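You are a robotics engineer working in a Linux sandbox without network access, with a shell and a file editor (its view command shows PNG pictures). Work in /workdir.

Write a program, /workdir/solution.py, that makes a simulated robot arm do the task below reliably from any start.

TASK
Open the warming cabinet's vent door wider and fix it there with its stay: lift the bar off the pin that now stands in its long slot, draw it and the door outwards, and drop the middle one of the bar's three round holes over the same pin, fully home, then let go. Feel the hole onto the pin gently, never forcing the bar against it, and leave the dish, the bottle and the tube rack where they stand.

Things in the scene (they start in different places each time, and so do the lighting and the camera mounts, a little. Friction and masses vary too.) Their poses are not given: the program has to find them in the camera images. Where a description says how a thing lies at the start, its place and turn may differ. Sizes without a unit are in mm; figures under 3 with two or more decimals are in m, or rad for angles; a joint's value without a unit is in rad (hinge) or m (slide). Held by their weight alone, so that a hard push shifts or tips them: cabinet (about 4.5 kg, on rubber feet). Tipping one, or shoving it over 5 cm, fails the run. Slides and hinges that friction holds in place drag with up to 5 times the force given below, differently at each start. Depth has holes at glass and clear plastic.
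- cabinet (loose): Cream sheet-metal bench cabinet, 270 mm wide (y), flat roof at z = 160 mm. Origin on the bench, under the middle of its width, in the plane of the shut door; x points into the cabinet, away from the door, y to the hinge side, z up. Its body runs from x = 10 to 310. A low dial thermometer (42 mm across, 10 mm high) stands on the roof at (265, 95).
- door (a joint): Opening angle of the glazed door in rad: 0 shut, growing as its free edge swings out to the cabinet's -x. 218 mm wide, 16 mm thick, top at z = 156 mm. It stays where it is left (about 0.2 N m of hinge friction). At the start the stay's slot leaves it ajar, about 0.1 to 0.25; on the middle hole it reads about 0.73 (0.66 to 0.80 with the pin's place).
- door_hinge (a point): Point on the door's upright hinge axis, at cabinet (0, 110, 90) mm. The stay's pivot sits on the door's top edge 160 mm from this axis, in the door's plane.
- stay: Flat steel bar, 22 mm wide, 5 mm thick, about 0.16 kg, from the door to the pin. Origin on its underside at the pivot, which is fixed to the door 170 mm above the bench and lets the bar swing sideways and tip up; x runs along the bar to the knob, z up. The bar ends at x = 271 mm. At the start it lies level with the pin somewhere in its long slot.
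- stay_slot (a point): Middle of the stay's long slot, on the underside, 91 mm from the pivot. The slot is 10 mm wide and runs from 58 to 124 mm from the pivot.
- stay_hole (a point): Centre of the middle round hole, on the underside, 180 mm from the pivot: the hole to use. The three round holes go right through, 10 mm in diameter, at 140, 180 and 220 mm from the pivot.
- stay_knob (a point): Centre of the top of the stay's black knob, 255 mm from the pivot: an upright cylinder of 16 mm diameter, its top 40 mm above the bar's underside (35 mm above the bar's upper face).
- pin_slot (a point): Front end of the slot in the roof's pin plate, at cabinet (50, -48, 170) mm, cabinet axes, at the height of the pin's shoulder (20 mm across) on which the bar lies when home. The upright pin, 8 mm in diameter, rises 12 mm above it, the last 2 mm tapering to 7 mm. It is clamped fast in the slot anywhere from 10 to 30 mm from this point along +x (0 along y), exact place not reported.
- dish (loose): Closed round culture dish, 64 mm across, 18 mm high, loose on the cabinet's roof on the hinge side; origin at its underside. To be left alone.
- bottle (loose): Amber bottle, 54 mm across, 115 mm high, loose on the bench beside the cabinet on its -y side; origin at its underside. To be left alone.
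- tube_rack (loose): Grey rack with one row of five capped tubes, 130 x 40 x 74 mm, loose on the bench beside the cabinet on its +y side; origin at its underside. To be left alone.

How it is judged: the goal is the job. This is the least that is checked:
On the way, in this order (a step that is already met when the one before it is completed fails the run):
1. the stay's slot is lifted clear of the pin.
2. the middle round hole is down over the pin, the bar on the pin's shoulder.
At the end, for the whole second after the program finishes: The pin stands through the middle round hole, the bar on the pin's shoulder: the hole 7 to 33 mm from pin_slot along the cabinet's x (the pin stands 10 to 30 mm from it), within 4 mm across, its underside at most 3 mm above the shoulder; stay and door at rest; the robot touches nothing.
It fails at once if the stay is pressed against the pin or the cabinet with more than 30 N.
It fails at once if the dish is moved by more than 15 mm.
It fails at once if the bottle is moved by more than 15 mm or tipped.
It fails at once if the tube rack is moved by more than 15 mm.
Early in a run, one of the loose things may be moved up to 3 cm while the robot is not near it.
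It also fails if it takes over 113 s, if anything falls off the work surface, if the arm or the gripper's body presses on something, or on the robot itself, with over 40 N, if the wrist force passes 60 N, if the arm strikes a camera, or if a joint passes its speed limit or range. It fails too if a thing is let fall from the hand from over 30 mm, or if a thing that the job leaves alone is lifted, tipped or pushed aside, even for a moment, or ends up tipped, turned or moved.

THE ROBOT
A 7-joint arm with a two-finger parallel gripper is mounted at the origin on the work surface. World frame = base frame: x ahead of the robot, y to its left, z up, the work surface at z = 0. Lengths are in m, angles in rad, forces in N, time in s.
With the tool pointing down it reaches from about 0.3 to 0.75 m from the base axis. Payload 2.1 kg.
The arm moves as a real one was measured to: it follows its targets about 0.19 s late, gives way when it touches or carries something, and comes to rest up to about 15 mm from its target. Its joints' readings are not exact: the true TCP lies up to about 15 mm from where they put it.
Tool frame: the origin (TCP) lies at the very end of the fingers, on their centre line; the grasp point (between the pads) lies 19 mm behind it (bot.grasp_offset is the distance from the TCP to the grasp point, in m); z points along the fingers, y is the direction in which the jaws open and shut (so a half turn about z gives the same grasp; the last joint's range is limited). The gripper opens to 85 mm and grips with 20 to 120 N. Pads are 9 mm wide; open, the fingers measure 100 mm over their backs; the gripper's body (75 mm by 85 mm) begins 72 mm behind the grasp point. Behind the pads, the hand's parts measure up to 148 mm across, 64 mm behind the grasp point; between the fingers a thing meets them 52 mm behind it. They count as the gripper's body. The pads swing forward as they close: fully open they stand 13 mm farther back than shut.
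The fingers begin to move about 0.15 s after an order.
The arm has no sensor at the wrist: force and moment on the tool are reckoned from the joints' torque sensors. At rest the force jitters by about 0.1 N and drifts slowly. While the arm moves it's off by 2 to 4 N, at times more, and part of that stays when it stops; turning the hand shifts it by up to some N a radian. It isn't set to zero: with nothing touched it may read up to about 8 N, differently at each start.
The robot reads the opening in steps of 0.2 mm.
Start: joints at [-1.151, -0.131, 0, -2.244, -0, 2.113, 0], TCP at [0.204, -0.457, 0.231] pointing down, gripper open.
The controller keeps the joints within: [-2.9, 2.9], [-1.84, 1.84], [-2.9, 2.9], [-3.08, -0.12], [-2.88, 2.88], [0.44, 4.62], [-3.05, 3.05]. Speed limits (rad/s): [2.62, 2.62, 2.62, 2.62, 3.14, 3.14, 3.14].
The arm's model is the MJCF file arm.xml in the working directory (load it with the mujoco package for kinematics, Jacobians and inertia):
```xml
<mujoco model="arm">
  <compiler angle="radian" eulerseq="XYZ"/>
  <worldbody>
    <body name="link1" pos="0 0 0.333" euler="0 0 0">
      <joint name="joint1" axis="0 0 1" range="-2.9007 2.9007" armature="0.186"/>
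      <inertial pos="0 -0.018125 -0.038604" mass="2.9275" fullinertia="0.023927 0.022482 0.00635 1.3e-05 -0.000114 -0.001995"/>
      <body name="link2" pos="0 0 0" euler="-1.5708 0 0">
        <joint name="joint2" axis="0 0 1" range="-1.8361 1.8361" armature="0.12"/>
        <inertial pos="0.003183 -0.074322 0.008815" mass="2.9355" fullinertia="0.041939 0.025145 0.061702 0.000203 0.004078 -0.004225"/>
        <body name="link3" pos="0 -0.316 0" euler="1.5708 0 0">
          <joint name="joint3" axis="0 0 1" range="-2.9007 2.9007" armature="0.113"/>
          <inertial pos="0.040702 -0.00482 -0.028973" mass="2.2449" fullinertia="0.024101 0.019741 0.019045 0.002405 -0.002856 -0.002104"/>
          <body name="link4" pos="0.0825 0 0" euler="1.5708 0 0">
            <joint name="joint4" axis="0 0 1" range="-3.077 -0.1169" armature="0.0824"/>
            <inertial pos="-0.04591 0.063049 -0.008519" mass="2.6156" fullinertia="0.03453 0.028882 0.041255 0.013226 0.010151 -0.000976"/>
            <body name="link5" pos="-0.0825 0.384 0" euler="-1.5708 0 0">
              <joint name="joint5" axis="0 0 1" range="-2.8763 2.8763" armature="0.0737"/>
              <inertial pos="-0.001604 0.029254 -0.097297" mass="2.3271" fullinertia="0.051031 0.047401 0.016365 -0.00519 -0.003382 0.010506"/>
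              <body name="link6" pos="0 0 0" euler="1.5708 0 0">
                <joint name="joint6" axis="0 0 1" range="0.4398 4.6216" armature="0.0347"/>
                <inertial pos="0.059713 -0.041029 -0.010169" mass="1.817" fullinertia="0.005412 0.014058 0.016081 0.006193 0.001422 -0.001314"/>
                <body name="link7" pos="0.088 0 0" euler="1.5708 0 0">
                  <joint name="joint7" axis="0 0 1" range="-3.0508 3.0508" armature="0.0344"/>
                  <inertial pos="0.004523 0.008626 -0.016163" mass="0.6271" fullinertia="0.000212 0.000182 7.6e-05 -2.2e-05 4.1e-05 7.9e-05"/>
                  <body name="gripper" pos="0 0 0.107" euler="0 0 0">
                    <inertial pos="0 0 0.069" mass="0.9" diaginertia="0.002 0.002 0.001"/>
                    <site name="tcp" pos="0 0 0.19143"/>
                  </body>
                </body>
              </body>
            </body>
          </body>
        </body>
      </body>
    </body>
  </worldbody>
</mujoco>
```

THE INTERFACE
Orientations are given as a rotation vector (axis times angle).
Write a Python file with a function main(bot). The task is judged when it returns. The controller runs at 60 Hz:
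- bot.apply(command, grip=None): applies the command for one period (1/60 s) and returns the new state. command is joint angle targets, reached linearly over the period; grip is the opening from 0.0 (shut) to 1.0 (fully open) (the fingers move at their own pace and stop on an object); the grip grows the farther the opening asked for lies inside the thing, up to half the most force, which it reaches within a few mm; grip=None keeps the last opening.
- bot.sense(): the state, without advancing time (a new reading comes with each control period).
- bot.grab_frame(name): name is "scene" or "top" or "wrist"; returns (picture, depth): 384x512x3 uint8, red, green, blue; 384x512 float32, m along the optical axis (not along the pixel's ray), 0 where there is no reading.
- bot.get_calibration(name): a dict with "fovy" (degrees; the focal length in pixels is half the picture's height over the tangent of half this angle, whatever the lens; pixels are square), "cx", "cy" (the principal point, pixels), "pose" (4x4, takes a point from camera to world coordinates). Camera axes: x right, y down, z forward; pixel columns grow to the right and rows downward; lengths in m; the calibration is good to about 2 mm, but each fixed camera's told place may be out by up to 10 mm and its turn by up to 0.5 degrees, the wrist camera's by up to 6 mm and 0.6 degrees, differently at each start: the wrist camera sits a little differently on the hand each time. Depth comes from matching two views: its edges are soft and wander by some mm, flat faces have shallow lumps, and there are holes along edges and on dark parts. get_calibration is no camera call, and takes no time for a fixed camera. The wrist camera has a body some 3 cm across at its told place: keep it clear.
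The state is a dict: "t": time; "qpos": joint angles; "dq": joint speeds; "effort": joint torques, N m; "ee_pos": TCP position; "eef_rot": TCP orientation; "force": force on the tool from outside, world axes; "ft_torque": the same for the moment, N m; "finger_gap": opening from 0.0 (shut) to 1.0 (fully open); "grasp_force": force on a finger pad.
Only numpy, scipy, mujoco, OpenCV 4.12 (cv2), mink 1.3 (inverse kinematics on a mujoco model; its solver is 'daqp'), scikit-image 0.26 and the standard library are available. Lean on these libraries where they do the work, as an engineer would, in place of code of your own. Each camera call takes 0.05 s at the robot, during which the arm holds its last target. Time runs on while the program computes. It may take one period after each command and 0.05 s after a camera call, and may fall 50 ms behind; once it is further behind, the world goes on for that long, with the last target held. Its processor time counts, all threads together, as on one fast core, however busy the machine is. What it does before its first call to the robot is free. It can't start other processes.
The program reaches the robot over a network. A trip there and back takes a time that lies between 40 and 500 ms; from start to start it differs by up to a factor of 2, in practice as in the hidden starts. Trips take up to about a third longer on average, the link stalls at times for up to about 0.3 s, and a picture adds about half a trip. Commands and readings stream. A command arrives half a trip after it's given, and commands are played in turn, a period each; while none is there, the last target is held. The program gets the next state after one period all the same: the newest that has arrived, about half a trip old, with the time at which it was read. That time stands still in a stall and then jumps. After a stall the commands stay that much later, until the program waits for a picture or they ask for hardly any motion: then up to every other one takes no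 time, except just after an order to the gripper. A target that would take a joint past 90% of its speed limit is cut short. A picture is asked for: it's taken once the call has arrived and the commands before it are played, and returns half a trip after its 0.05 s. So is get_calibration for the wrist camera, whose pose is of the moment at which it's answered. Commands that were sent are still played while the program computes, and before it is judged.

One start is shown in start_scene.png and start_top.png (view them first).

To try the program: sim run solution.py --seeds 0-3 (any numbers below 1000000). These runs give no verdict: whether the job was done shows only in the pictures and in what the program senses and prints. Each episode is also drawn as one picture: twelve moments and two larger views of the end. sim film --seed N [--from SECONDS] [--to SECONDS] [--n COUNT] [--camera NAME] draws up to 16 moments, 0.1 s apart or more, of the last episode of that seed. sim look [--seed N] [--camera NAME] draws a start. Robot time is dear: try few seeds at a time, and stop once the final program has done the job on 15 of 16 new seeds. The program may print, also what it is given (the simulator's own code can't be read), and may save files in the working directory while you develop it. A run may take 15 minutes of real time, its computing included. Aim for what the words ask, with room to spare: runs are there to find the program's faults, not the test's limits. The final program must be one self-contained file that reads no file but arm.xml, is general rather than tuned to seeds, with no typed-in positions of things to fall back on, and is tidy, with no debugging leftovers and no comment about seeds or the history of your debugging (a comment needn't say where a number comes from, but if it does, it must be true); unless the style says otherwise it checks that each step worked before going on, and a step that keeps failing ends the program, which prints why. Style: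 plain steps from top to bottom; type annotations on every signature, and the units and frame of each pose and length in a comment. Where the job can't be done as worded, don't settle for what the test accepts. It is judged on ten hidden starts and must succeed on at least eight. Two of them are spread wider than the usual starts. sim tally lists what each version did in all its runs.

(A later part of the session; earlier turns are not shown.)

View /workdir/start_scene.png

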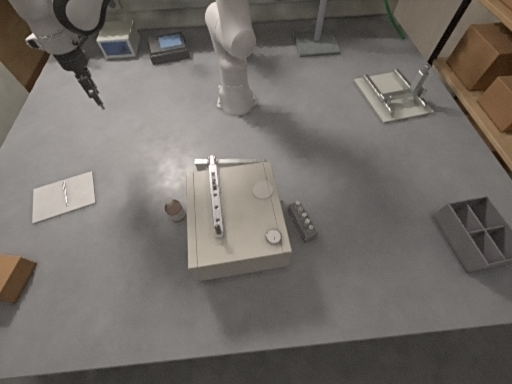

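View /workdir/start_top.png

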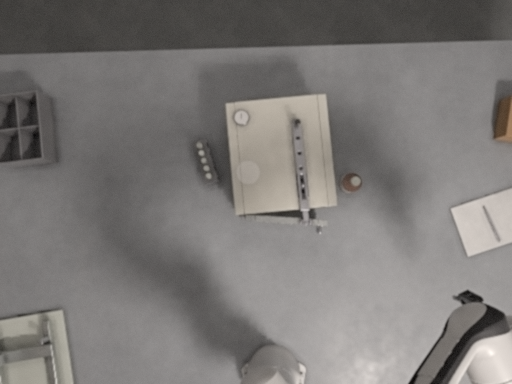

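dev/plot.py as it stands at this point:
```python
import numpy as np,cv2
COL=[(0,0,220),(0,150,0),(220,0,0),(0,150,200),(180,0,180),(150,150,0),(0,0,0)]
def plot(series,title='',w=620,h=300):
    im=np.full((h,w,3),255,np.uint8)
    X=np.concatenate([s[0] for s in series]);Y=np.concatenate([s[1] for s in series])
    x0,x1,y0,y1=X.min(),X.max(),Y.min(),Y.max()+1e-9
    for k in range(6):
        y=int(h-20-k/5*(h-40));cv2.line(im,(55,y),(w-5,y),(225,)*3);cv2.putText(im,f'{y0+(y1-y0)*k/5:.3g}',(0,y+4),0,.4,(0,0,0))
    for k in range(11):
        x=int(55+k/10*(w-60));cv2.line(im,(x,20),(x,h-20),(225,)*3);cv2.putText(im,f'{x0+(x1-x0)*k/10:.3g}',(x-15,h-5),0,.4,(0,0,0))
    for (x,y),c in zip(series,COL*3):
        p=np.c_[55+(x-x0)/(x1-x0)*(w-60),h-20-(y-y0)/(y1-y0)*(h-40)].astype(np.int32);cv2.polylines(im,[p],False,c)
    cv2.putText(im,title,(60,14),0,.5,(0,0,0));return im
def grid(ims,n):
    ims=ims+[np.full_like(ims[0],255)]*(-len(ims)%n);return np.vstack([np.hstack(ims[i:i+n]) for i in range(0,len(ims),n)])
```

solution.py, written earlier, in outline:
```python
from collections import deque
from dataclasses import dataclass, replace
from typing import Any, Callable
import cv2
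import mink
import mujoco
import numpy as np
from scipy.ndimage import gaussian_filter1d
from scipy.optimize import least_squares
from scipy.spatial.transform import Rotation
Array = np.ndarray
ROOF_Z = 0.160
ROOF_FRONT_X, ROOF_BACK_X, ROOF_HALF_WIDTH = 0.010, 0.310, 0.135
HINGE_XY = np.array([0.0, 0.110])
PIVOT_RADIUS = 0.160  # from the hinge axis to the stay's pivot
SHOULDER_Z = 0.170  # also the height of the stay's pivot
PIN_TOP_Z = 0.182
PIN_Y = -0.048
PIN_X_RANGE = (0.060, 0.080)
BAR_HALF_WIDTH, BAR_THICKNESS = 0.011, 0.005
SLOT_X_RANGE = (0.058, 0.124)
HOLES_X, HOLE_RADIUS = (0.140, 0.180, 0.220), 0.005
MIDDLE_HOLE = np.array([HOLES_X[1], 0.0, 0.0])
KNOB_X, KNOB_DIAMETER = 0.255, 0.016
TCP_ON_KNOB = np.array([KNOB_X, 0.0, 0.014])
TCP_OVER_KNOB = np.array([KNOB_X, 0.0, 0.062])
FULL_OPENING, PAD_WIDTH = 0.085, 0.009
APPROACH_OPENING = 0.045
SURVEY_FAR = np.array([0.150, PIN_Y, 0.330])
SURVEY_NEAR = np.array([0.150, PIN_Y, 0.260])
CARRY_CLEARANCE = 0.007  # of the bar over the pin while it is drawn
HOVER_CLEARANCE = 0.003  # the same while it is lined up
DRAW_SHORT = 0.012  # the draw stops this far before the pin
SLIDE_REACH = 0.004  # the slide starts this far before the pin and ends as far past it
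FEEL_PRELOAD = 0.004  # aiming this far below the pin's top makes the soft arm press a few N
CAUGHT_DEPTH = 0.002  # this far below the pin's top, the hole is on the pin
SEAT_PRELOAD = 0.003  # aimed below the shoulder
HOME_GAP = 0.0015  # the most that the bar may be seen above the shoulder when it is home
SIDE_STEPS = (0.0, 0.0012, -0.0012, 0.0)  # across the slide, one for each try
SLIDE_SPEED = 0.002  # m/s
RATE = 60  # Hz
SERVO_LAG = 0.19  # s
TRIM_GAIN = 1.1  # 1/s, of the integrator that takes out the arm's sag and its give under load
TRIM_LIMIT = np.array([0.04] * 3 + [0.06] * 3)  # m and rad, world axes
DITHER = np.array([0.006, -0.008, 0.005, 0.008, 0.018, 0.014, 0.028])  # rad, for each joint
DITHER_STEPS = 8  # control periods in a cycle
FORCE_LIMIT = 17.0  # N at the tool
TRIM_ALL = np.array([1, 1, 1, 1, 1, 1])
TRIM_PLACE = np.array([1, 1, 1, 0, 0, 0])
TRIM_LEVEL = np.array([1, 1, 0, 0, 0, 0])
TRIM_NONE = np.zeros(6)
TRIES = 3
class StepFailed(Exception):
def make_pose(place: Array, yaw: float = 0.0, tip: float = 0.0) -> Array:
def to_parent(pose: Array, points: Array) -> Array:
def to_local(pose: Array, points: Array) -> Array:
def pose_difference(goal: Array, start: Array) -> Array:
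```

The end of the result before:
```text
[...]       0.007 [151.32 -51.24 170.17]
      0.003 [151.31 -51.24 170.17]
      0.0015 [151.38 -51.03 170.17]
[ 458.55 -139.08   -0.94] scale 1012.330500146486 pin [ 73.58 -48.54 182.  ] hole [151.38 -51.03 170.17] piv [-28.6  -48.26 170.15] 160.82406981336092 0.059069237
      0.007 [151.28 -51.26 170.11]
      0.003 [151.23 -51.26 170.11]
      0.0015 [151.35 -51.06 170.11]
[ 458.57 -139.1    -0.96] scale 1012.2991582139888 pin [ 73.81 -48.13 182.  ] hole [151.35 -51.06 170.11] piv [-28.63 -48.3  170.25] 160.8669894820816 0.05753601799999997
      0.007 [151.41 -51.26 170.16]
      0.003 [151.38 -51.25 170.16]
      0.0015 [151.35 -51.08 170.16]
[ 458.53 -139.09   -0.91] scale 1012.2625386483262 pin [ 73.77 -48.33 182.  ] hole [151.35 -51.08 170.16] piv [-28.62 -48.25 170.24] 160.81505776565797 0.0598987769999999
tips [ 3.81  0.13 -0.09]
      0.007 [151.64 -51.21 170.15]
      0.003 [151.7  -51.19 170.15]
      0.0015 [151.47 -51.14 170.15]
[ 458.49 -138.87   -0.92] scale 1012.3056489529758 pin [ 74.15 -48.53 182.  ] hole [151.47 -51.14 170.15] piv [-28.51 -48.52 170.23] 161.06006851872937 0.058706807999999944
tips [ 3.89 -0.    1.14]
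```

```bash
cd /workdir; cat > dev/run.py <<'E'
import sys,pickle,time,numpy as np,traceback
sys.path.insert(0,'/workdir')
import solution as S
np.set_printoptions(precision=1,suppress=True,linewidth=160)
D={'log':[],'shots':[],'ev':[]}
A={}
class B:
    def __init__(s,b):s.b=b
    def apply(s,q,g=None):
        st=s.b.apply(q,g);a=A.get('arm');sc=A.get('scene')
        D['log'].append((st,None if a is None else (a.target.copy(),a.trim.copy(),a.load()),None if sc is None else (sc.cabinet,sc.stay,sc.pin,sc.tcp)));return st
    def sense(s):return s.b.sense()
    def get_calibration(s,n):return s.b.get_calibration(n)
    def grab_frame(s,n):return s.b.grab_frame(n)
def wrap(n):
    f=getattr(S,n)
    def g(*a,**k):
        if isinstance(a[0],S.Arm):
            A['arm']=a[0]
            if len(a)>1:A['scene']=a[1]
        t=A['arm'].state['t'];r=f(*a,**k)
        if n=='look_at_held_stay':
            sc=a[1];print(f'  {t:.1f} hole',sc.hole()*1e3,'tcp',sc.tcp*1e3,'F',a[0].load(),'trim',a[0].trim*1e3)
        elif n=='find_fingertips':print('  tips',r*1e3)
        elif n=='find_pin':print('  pin',r*1e3)
        elif n=='fit_cabinet':D['shots'].append((a[0],a[1],r[0],A['arm'].state))
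        else:print(f' {n} {t:.1f}-{A["arm"].state["t"]:.1f}',r if isinstance(r,bool) else '');D['ev'].append((n,t,A['arm'].state['t']))
        return r
    setattr(S,n,g)
for n in 'survey grasp_knob lift_off_pin line_up feel_for_pin seat let_go confirm look_at_held_stay find_fingertips find_pin fit_cabinet'.split():wrap(n)
def main(bot):
    try:S.main(B(bot))
    except Exception:print(traceback.format_exc())
    print('delay',A['arm'].past_targets.maxlen/60)
    n=f'data/r_{int(time.time()*1000)}.pkl';print(n)
    pickle.dump(D,open(n,'wb'))
E
cat > dev/v.py <<'E'
import pickle,glob,sys;sys.path[:0]=['.','dev']
from solution import *;from plot import *
f=sys.argv[1] if len(sys.argv)>1 and sys.argv[1]!='-' else sorted(glob.glob('data/r_*'))[-1]
D=pickle.load(open(f,'rb'));L=[l for l in D['log'] if l[2] is not None]
t0=[e for e in D['ev'] if e[0]=='line_up'][0][2]-8 if any(e[0]=='line_up' for e in D['ev']) else 0
t=np.array([l[0]['t'] for l in L]);P=lambda s:displaced(np.eye(4),np.r_[s['ee_pos'],s['eef_rot']])
H=np.array([Scene(*l[2]).hole_for(P(l[0]))-l[2][2] for l in L])*1e3;HT=np.array([Scene(*l[2]).hole_for(l[1][0])-l[2][2] for l in L])*1e3
E=np.array([pose_difference(l[1][0],P(l[0])) for l in L])*1e3;TR=np.array([l[1][1] for l in L])*1e3;F=np.array([l[1][2]@l[2][0][:3,:3] for l in L])
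m=t>t0;p=lambda Y,n,m=slice(None):plot([(t[m],Y[m,k]) for k in range(Y.shape[1])],n,w=900,h=280)
ims=[p(H,'hole-pin'),p(F,'F'),p(E[:,:3].clip(-10,10),'err'),p(E[:,3:].clip(-60,60),'rot err'),p(TR[:,:3],'trim'),p(F,'F',m)]+[p(np.c_[H[:,k],HT[:,k]].clip(-c,c),'xyz'[k],m) for k,c in enumerate((15,4,20))]
cv2.imwrite('/tmp/m.png',grid(ims,2))
cv2.imwrite('/tmp/z.png',grid([cv2.resize(s[0].colour[:300,166:346,::-1],None,fx=2,fy=2,interpolation=cv2.INTER_CUBIC) for s in D['shots']],5))
E
sim run dev/run.py --seeds 2; python dev/v.py
```

View /tmp/m.png

View /tmp/z.png

```text
seed 2: ran (30.17 s, 0.26 s of it while the program computed)
  peaks (forces smoothed over 0.04 s; joint_speed as a share of its limit): {'wrist_N': 3.67, 'joint_speed': 0.2}
  printed:
      tips [ 3.7 -0.1  0.8]
      pin [ 74.9 -48.3 182. ]
     survey 0.5-8.7 
      20.1 hole [152.1 -51.1 170. ] tcp [259.2  -0.1  15.8] F [-0.   1.4 -0.2] trim [ 3.4 -0.8  2.  -0.2 -1.8  1.9]
    No hold on the knob: the knob is at the edge of the pads.
     let_go 20.9-23.1 
    No hold on the knob: nothing of the cabinet's size stands on the bench.
     let_go 23.1-25.8 
    No hold on the knob: nothing of the cabinet's size stands on the bench.
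     let_go 25.8-28.5 
    Stopped: the knob was not grasped in 3 tries.
    delay 0.4666666666666667
    data/r_1799214243322.pkl
seed 2 drawn, picture: /workdir/pics/film_4_2.png
1 run
```

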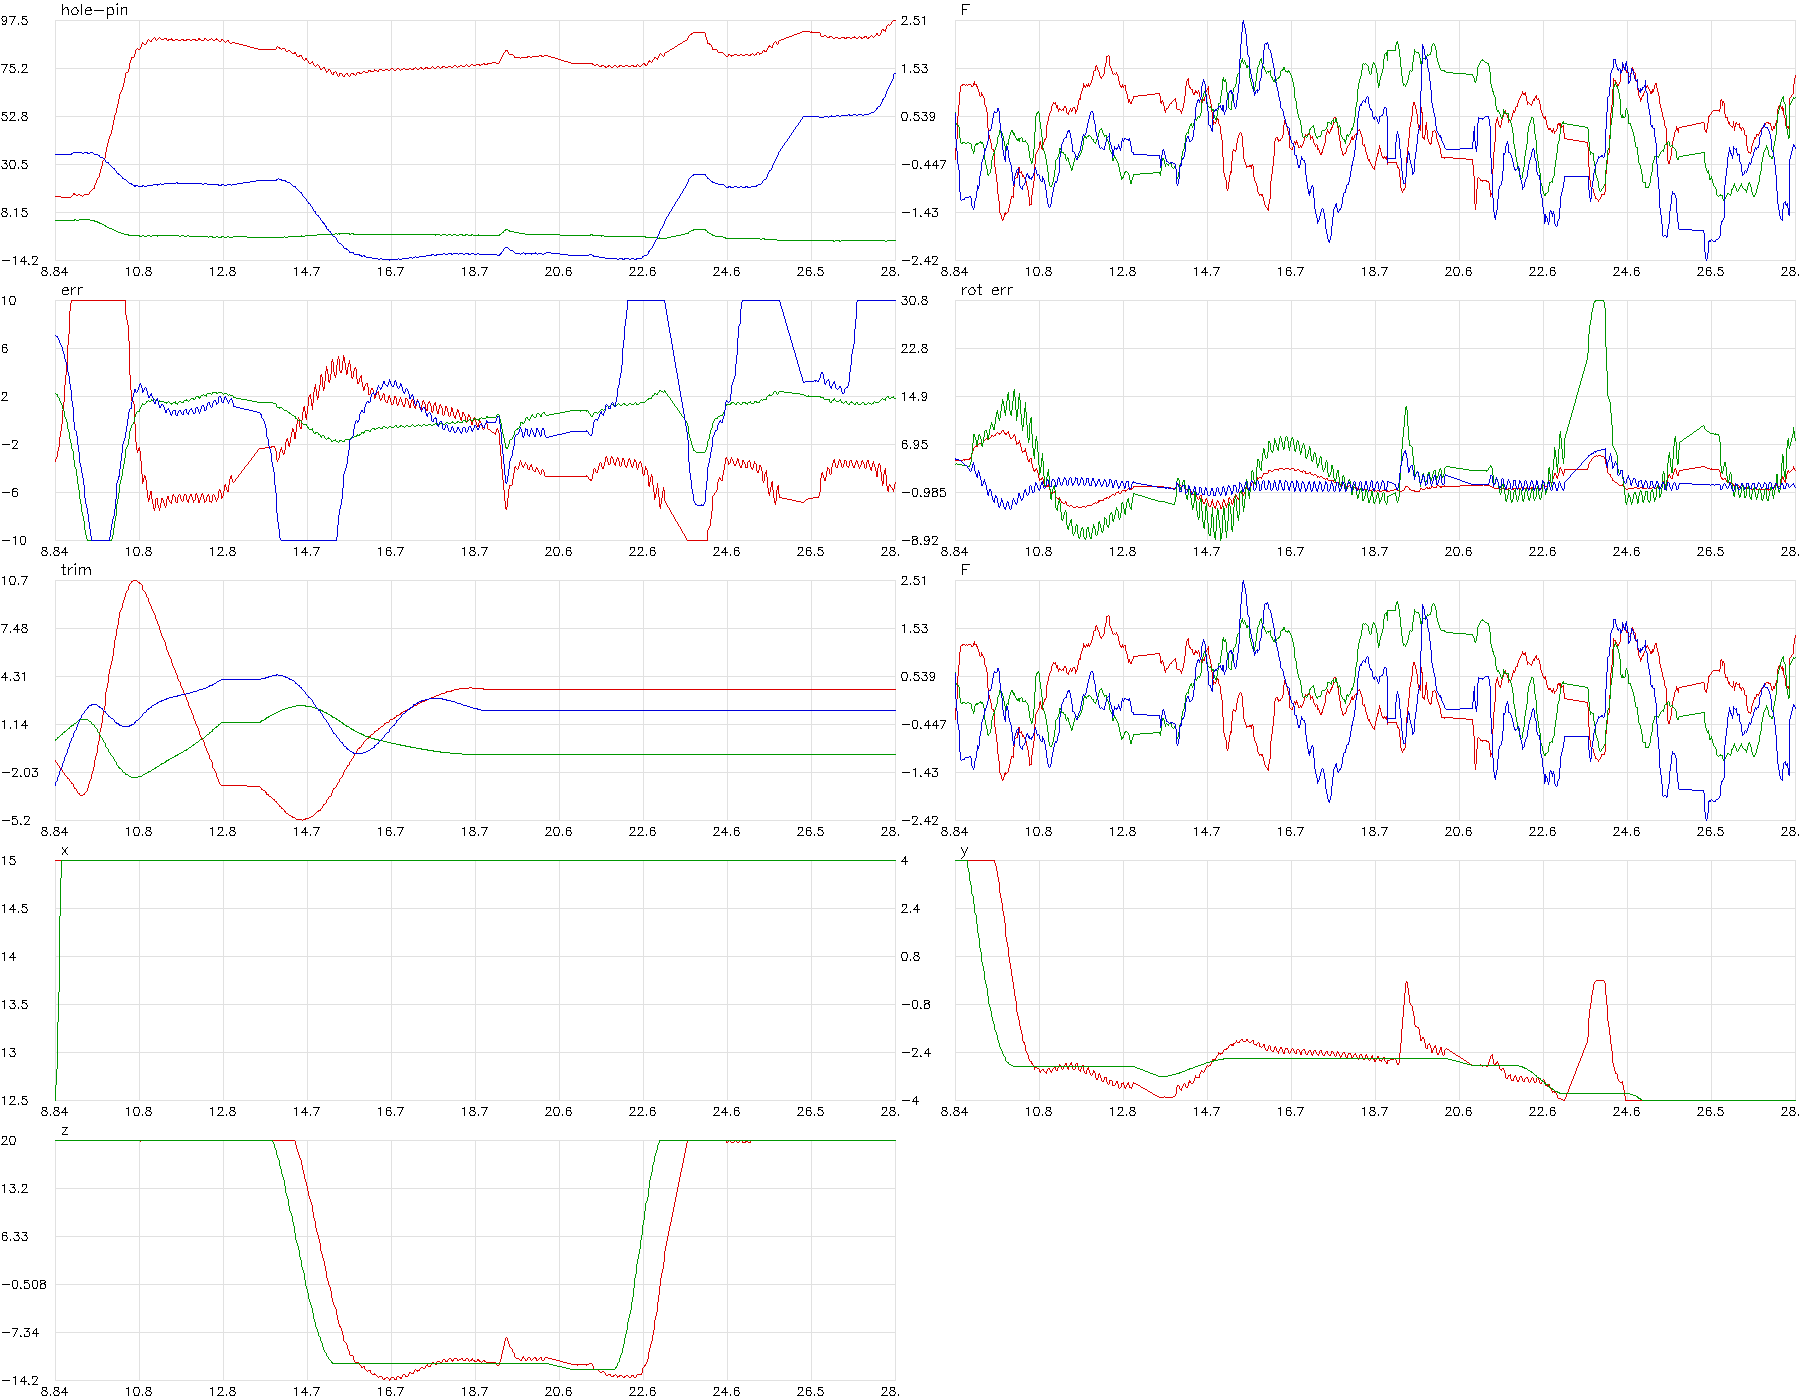

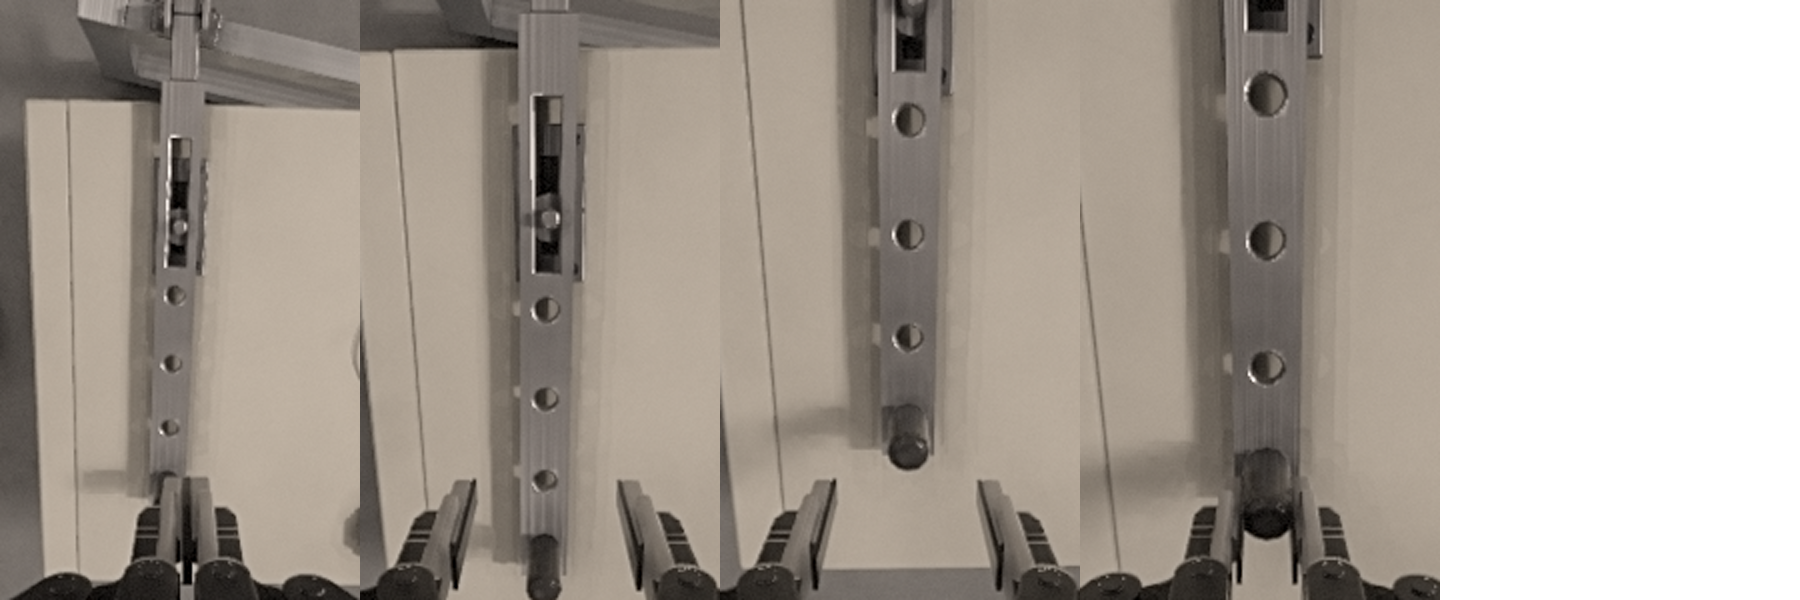

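```bash
cd /workdir; cat > dev/fit.py <<'E'
import pickle,glob,numpy as np,cv2,sys,mujoco
sys.path.insert(0,'dev');from plot import *
from scipy.optimize import least_squares
from multiprocessing import Pool
np.set_printoptions(precision=3,suppress=True,linewidth=160)
model=mujoco.MjModel.from_xml_path('arm.xml');model.opt.gravity[:]=0;model.opt.timestep=1/240;model.opt.integrator=3
model.dof_solimp[:,:2]=[.999,.9999];model.dof_solref[:]=[.01,1]
D=pickle.load(open(sorted(glob.glob('data/p2*'))[-1],'rb'))
C=np.array([l[0] for l in D['log']]);g=lambda k:np.array([l[1][k] for l in D['log']])
Q,t=g('qpos'),g('t');i=np.arange(len(t))/60;M=D['marks'];a=M[0]-5
data=mujoco.MjData(model);data.qpos[:]=Q[a];mujoco.mj_forward(model,data)
Kq=np.diag([40,30,50,25,35,25,10.]);Dq=np.diag([4,6,5,5,3,2,1.])
def sim(p):
    kx,kr,dx,dr,kq,dq,dl,off=p[:8];f=p[8:15];b=p[15:22]
    d=mujoco.MjData(model);d.qpos[:]=Q[a];model.dof_frictionloss[:]=abs(f);mujoco.mj_forward(model,d)
    ts=np.arange(t[a],t[-1],1/240);c=np.stack([np.interp(ts-dl,i,C[:,j]) for j in range(7)],1);out=[]
    Jp=np.zeros((3,7));Jr=Jp.copy()
    for k in range(len(ts)):
        if k%12==0:
            mujoco.mj_jac(model,d,Jp,Jr,d.site_xpos[0]+[0,0,off],model.nbody-1);A=Jp.T@Jp;B=Jr.T@Jr
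            K=kq*Kq+kx*A+kr*B;DD=dq*Dq+dx*A+dr*B
        d.qfrc_applied[:]=K@(c[k]-d.qpos)-DD@d.qvel+b;mujoco.mj_step(model,d);out.append(d.qpos.copy())
    out=np.array(out);return np.stack([np.interp(t[a:],ts,out[:,j]) for j in range(7)],1)
def res(p):return (sim(p)-Q[a:]).ravel()*1e3
p0=np.r_[400,15,37,2,1,1,.22,.19,1.2,1.4,.6,1,.9,.7,.4,0,0,0,0,0,0,0.]
sc=np.r_[100,5,10,1,.2,.2,.03,.05,[.3]*14]
if __name__=='__main__':
    pool=Pool(4)
    def jac(p):
        r=pool.map(res,[p+s*np.eye(len(p))[k]*sc[k]*.05 for k in range(len(p)) for s in(1,-1)]);return np.array([(r[2*k]-r[2*k+1])/(sc[k]*.1) for k in range(len(p))]).T
    r=least_squares(res,p0,jac,x_scale=sc,max_nfev=15,loss='soft_l1');print(r.x[:8],r.x[8:15],r.x[15:],r.fun.reshape(-1,7).std(0),sep='\n')
    S=sim(r.x);cv2.imwrite('/tmp/m.png',grid([plot([(t[a:],Q[a:,j]),(t[a:],S[:,j])],w=900) for j in range(7)],2))
E
OMP_NUM_THREADS=1 python dev/fit.py
```

View /tmp/m.png

```text
[413.666  15.937  37.827   2.074   1.008   1.224   0.258   0.191]
[0.732 1.105 0.656 0.853 0.904 0.616 0.415]
[-0.168  1.361 -0.136 -0.555 -0.025 -0.107  0.047]
[0.191 0.42  0.164 0.274 0.089 0.202 0.233]
```

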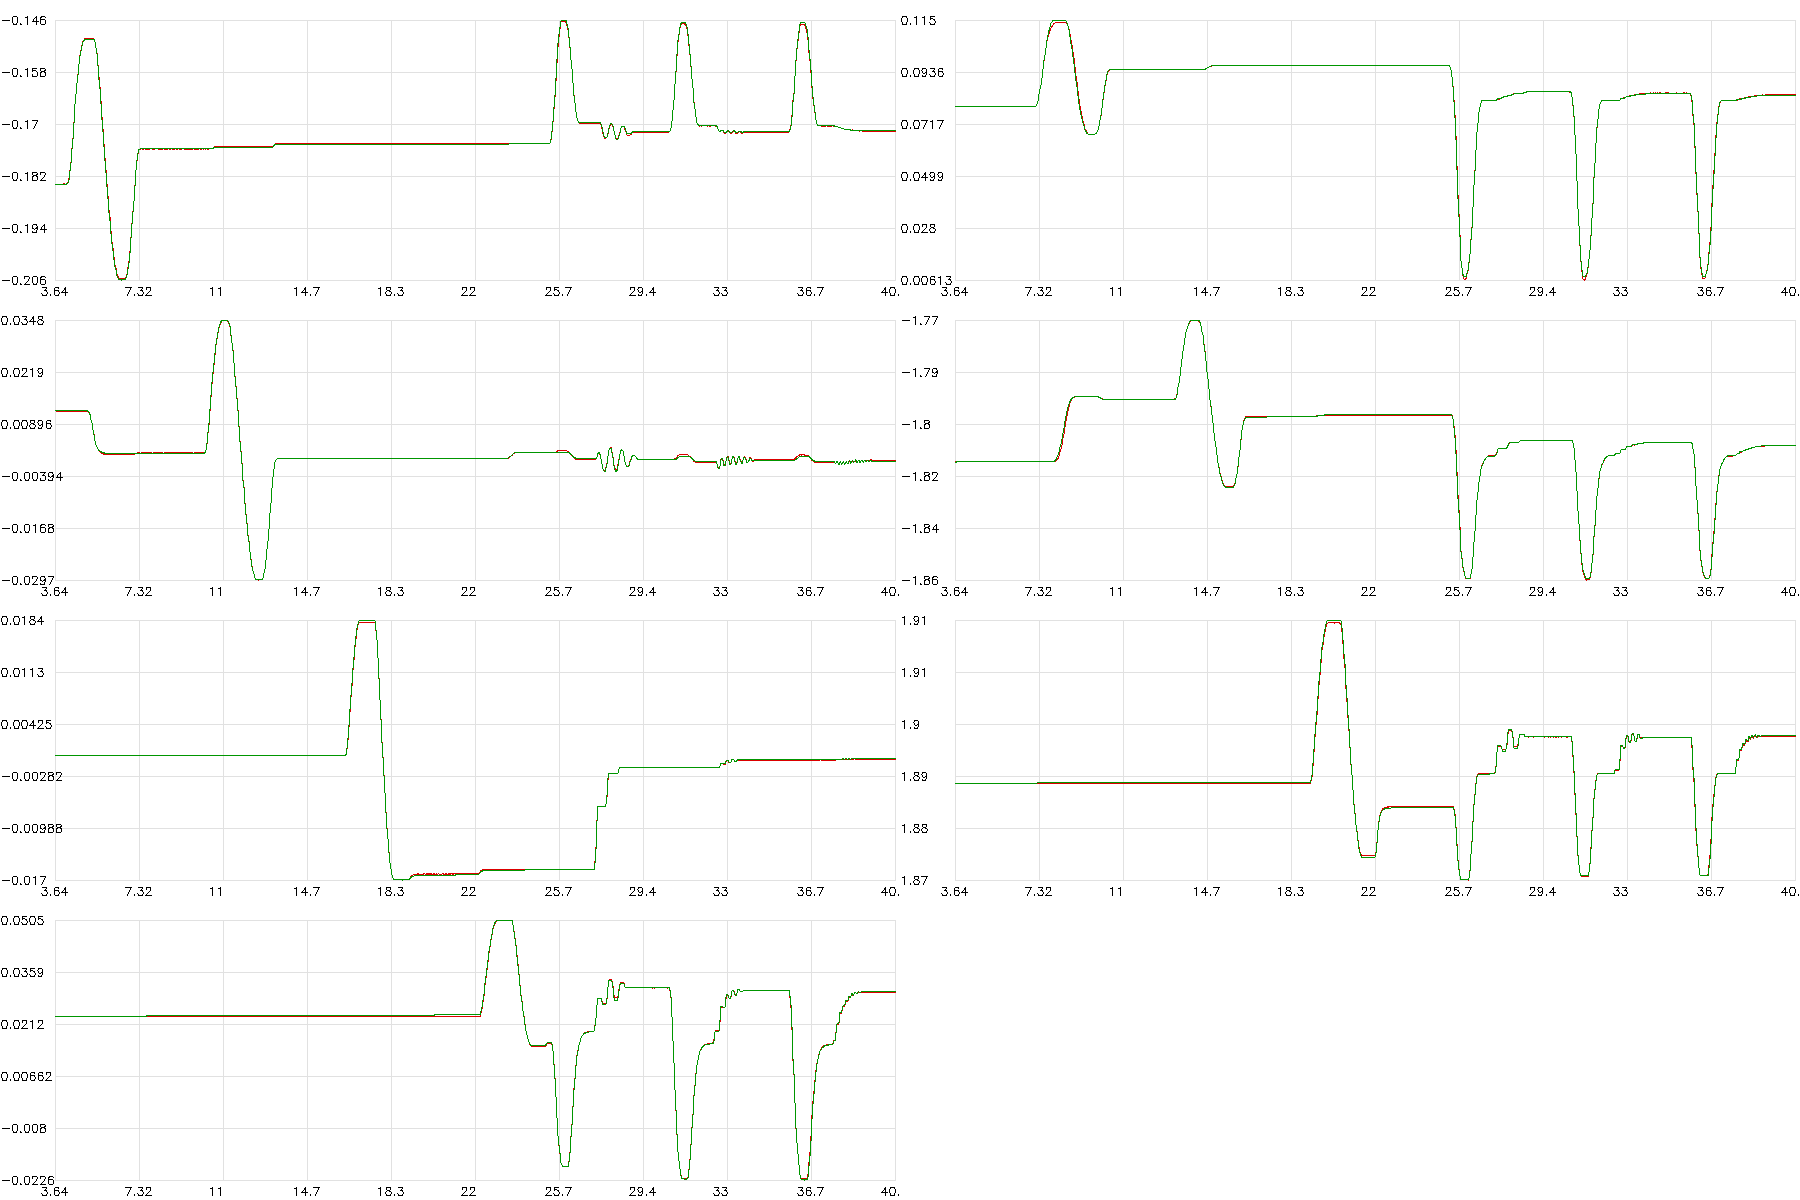

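```bash
cd /workdir; cat > dev/a5.py <<'E'
import pickle,glob,numpy as np,mujoco
np.set_printoptions(precision=2,suppress=True,linewidth=160)
model=mujoco.MjModel.from_xml_path('arm.xml');d=mujoco.MjData(model)
for n in('p1','p2'):
  L=pickle.load(open(sorted(glob.glob(f'data/{n}*'))[-1],'rb'))['log'];last=None;k0=0
  for k in range(39,len(L)-1):
    if np.array_equal(L[k][0],L[k-38][0]) and not np.array_equal(L[k][0],L[k+1][0]):
        q=L[k][1]['qpos'];d.qpos[:]=q;mujoco.mj_forward(model,d);Jp=np.zeros((3,7));Jr=Jp.copy()
        mujoco.mj_jacBody(model,d,Jp,Jr,model.nbody-1);K=np.diag([40,30,50,25,35,25,10])+400*Jp.T@Jp+15*Jr.T@Jr
        if last is not None:print(K@(L[k][0]-q),(q-last)*1e3)
        last=q
  print()
E
python dev/a5.py
```

```text
[ 0.5  -0.24 -0.27  1.39 -0.1  -0.5  -0.44] [791.33 355.74  10.02 426.13  -0.03 -69.24 -83.15]
[ 0.55 -1.41 -0.31 -0.05 -0.13  0.7  -0.44] [  -0.     47.77   -0.01 -104.6     0.03  127.08    0.03]
[ 0.82 -0.19 -0.17  1.35 -0.06 -0.5  -0.18] [ 10.59 244.88   0.01 351.34  -0.03 -82.28  -0.02]
[ 0.84 -0.46 -0.16 -0.1  -0.06  0.7  -0.18] [ 0.06 25.18  0.03  0.02  0.02  3.66 -0.  ]
[ 0.84 -0.47 -0.16 -0.1  -0.06  0.69 -0.18] [-0.    0.01 -0.01 -0.01  0.01  0.04  0.02]
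[ 0.84 -0.46 -0.15 -0.1  -0.06  0.7  -0.18] [ 0.   -0.02 -0.03 -0.01 -0.03 -0.02 -0.02]
[ 0.85 -0.32 -0.16  0.11 -0.06  0.69 -0.18] [ 0.07  0.02  0.05 -0.    0.01  0.02  0.02]
[ 0.84 -0.19 -0.16  0.33 -0.06  0.68 -0.17] [ 0.14  0.12  0.    0.02  0.02  0.   -0.  ]
[ 0.84 -0.21 -0.16  0.63 -0.06  0.69 -0.17] [ 0.11  0.71 -0.04  0.   -0.01  0.01  0.01]
[ 0.84 -0.21 -0.16  0.93 -0.06  0.7  -0.17] [ 0.09  0.65  0.03 -0.04 -0.    0.19 -0.02]
[ 0.84 -0.19 -0.16  1.36 -0.06  0.66 -0.16] [ 0.24  2.78 -0.01  2.79 -0.01  0.02 -0.01]
[ 0.84 -0.18 -0.17  1.36 -0.06  0.5  -0.16] [ 0.27  7.54  0.01 10.75  0.   -0.01  0.  ]
[ 0.79 -0.5  -0.2   0.94 -0.06  0.52 -0.16] [ 0.    0.04 -0.01 -0.01  0.03  0.03 -0.01]
[ 0.75 -0.81 -0.23  0.53 -0.07  0.55 -0.16] [-0.03 -0.    0.01 -0.01 -0.02 -0.03  0.01]
[ 0.69 -1.12 -0.27  0.11 -0.07  0.57 -0.17] [ 0.05 -0.01 -0.    0.02 -0.    0.01  0.04]
[ 0.64 -1.43 -0.3  -0.29 -0.08  0.59 -0.17] [-0.02 -0.   -0.01 -0.04  0.02  0.03 -0.03]
[ 0.81 -1.44 -0.18 -0.31 -0.06  0.59 -0.15] [ 0.64 -0.    0.02  0.05 -0.   -0.02  0.02]
[ 0.79 -1.46 -0.2  -0.32 -0.06  0.6  -0.11] [ 1.44 -0.   -0.04 -0.05 -0.01  0.   -0.  ]
[ 0.79 -1.49 -0.21 -0.32 -0.05  0.6  -0.07] [ 1.34  0.01  0.03 -0.15 -0.01 -0.01 -0.03]
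[ 0.79 -1.52 -0.21 -0.32 -0.04  0.61 -0.04] [ 1.34 -0.01 -0.02 -0.1  -0.01  0.01  0.02]
[ 0.74 -1.58 -0.25 -0.32 -0.03  0.62  0.03] [ 2.89  0.    0.01 -0.27  0.02 -0.   -0.01]
[ 0.74 -1.65 -0.26 -0.31 -0.01  0.63  0.1 ] [ 2.67  0.02  0.01 -0.24  0.02 -0.    0.02]
[ 0.26 -1.62 -0.5  -0.28 -0.05  0.63  0.06] [ 0.   -0.01 -1.12 -0.    0.    0.02 -0.01]
[ 0.   -1.6  -0.49 -0.24 -0.06  0.63 -0.  ] [-0.    0.01 -2.45  0.01  0.01 -0.01  0.02]
[-0.27 -1.57 -0.49 -0.21 -0.07  0.63 -0.06] [-0.01 -0.02 -2.35 -0.01 -0.04 -0.01 -0.03]

[-0.27 -0.24 -1.06  1.36 -0.03  0.6   0.2 ] [31.51 -0.02 -0.03  0.11 -0.05  0.   -0.01]
[ 0.48 -1.03  0.34  1.85  0.06  0.72  0.11] [-23.42  31.71 -10.35  -0.01   0.03  -0.03  -0.  ]
[-0.08 -0.75 -0.32  0.21  0.01  0.24  0.16] [  0.61 -16.13  30.55  21.23   0.01   0.01  -0.01]
[ 0.46 -1.19  0.45  0.72  0.06  0.38  0.1 ] [  0.61   0.02 -31.99  24.08   0.     0.01  -0.01]
[ 0.45 -1.01  0.44  0.33  0.06  0.27  0.1 ] [  0.     1.74   0.01 -51.08  -0.01   0.01   0.01]
[ 0.6  -1.79  0.6   1.25  0.69  0.51  0.16] [-0.01  0.01  0.01 21.12 15.62 -0.02 -0.  ]
[ 0.66 -1.76  0.66  1.2   0.9   0.51  0.19] [ -0.01   0.01   0.02   0.41 -31.74  27.5    0.01]
[ 0.65 -1.26  0.66  0.55  0.9  -0.29  0.18] [  0.03  -0.01  -0.04   0.02   0.02 -38.62  -0.01]
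[ 0.61 -1.85  0.61  1.34  0.88  0.71  0.26] [-0.01 -0.01  0.    0.04  0.6   6.77 24.03]
[-0.26 -0.67 -0.2   1.57  0.84  0.58  0.37] [  4.77 -14.67  -0.09 -15.57  -0.03   6.23 -28.82]
[ 0.17 -0.35  0.12  0.75  0.08  0.09 -0.05] [-2.12  3.56 -0.02  6.94 13.85  6.83 12.78]
[-0.26 -0.67 -0.2   1.57  0.15  0.58  0.36] [  1.46  -3.6   -0.68  -6.98   0.02  -6.78 -16.19]
[ 0.16 -0.35  0.12  0.81  0.04  0.11 -0.04] [-1.49  3.1   0.58  6.16  1.02  6.67 15.48]
[-0.26 -0.64 -0.2   1.55  0.1   0.58  0.36] [  1.47  -3.2   -0.65  -6.09   0.    -6.74 -15.67]
```

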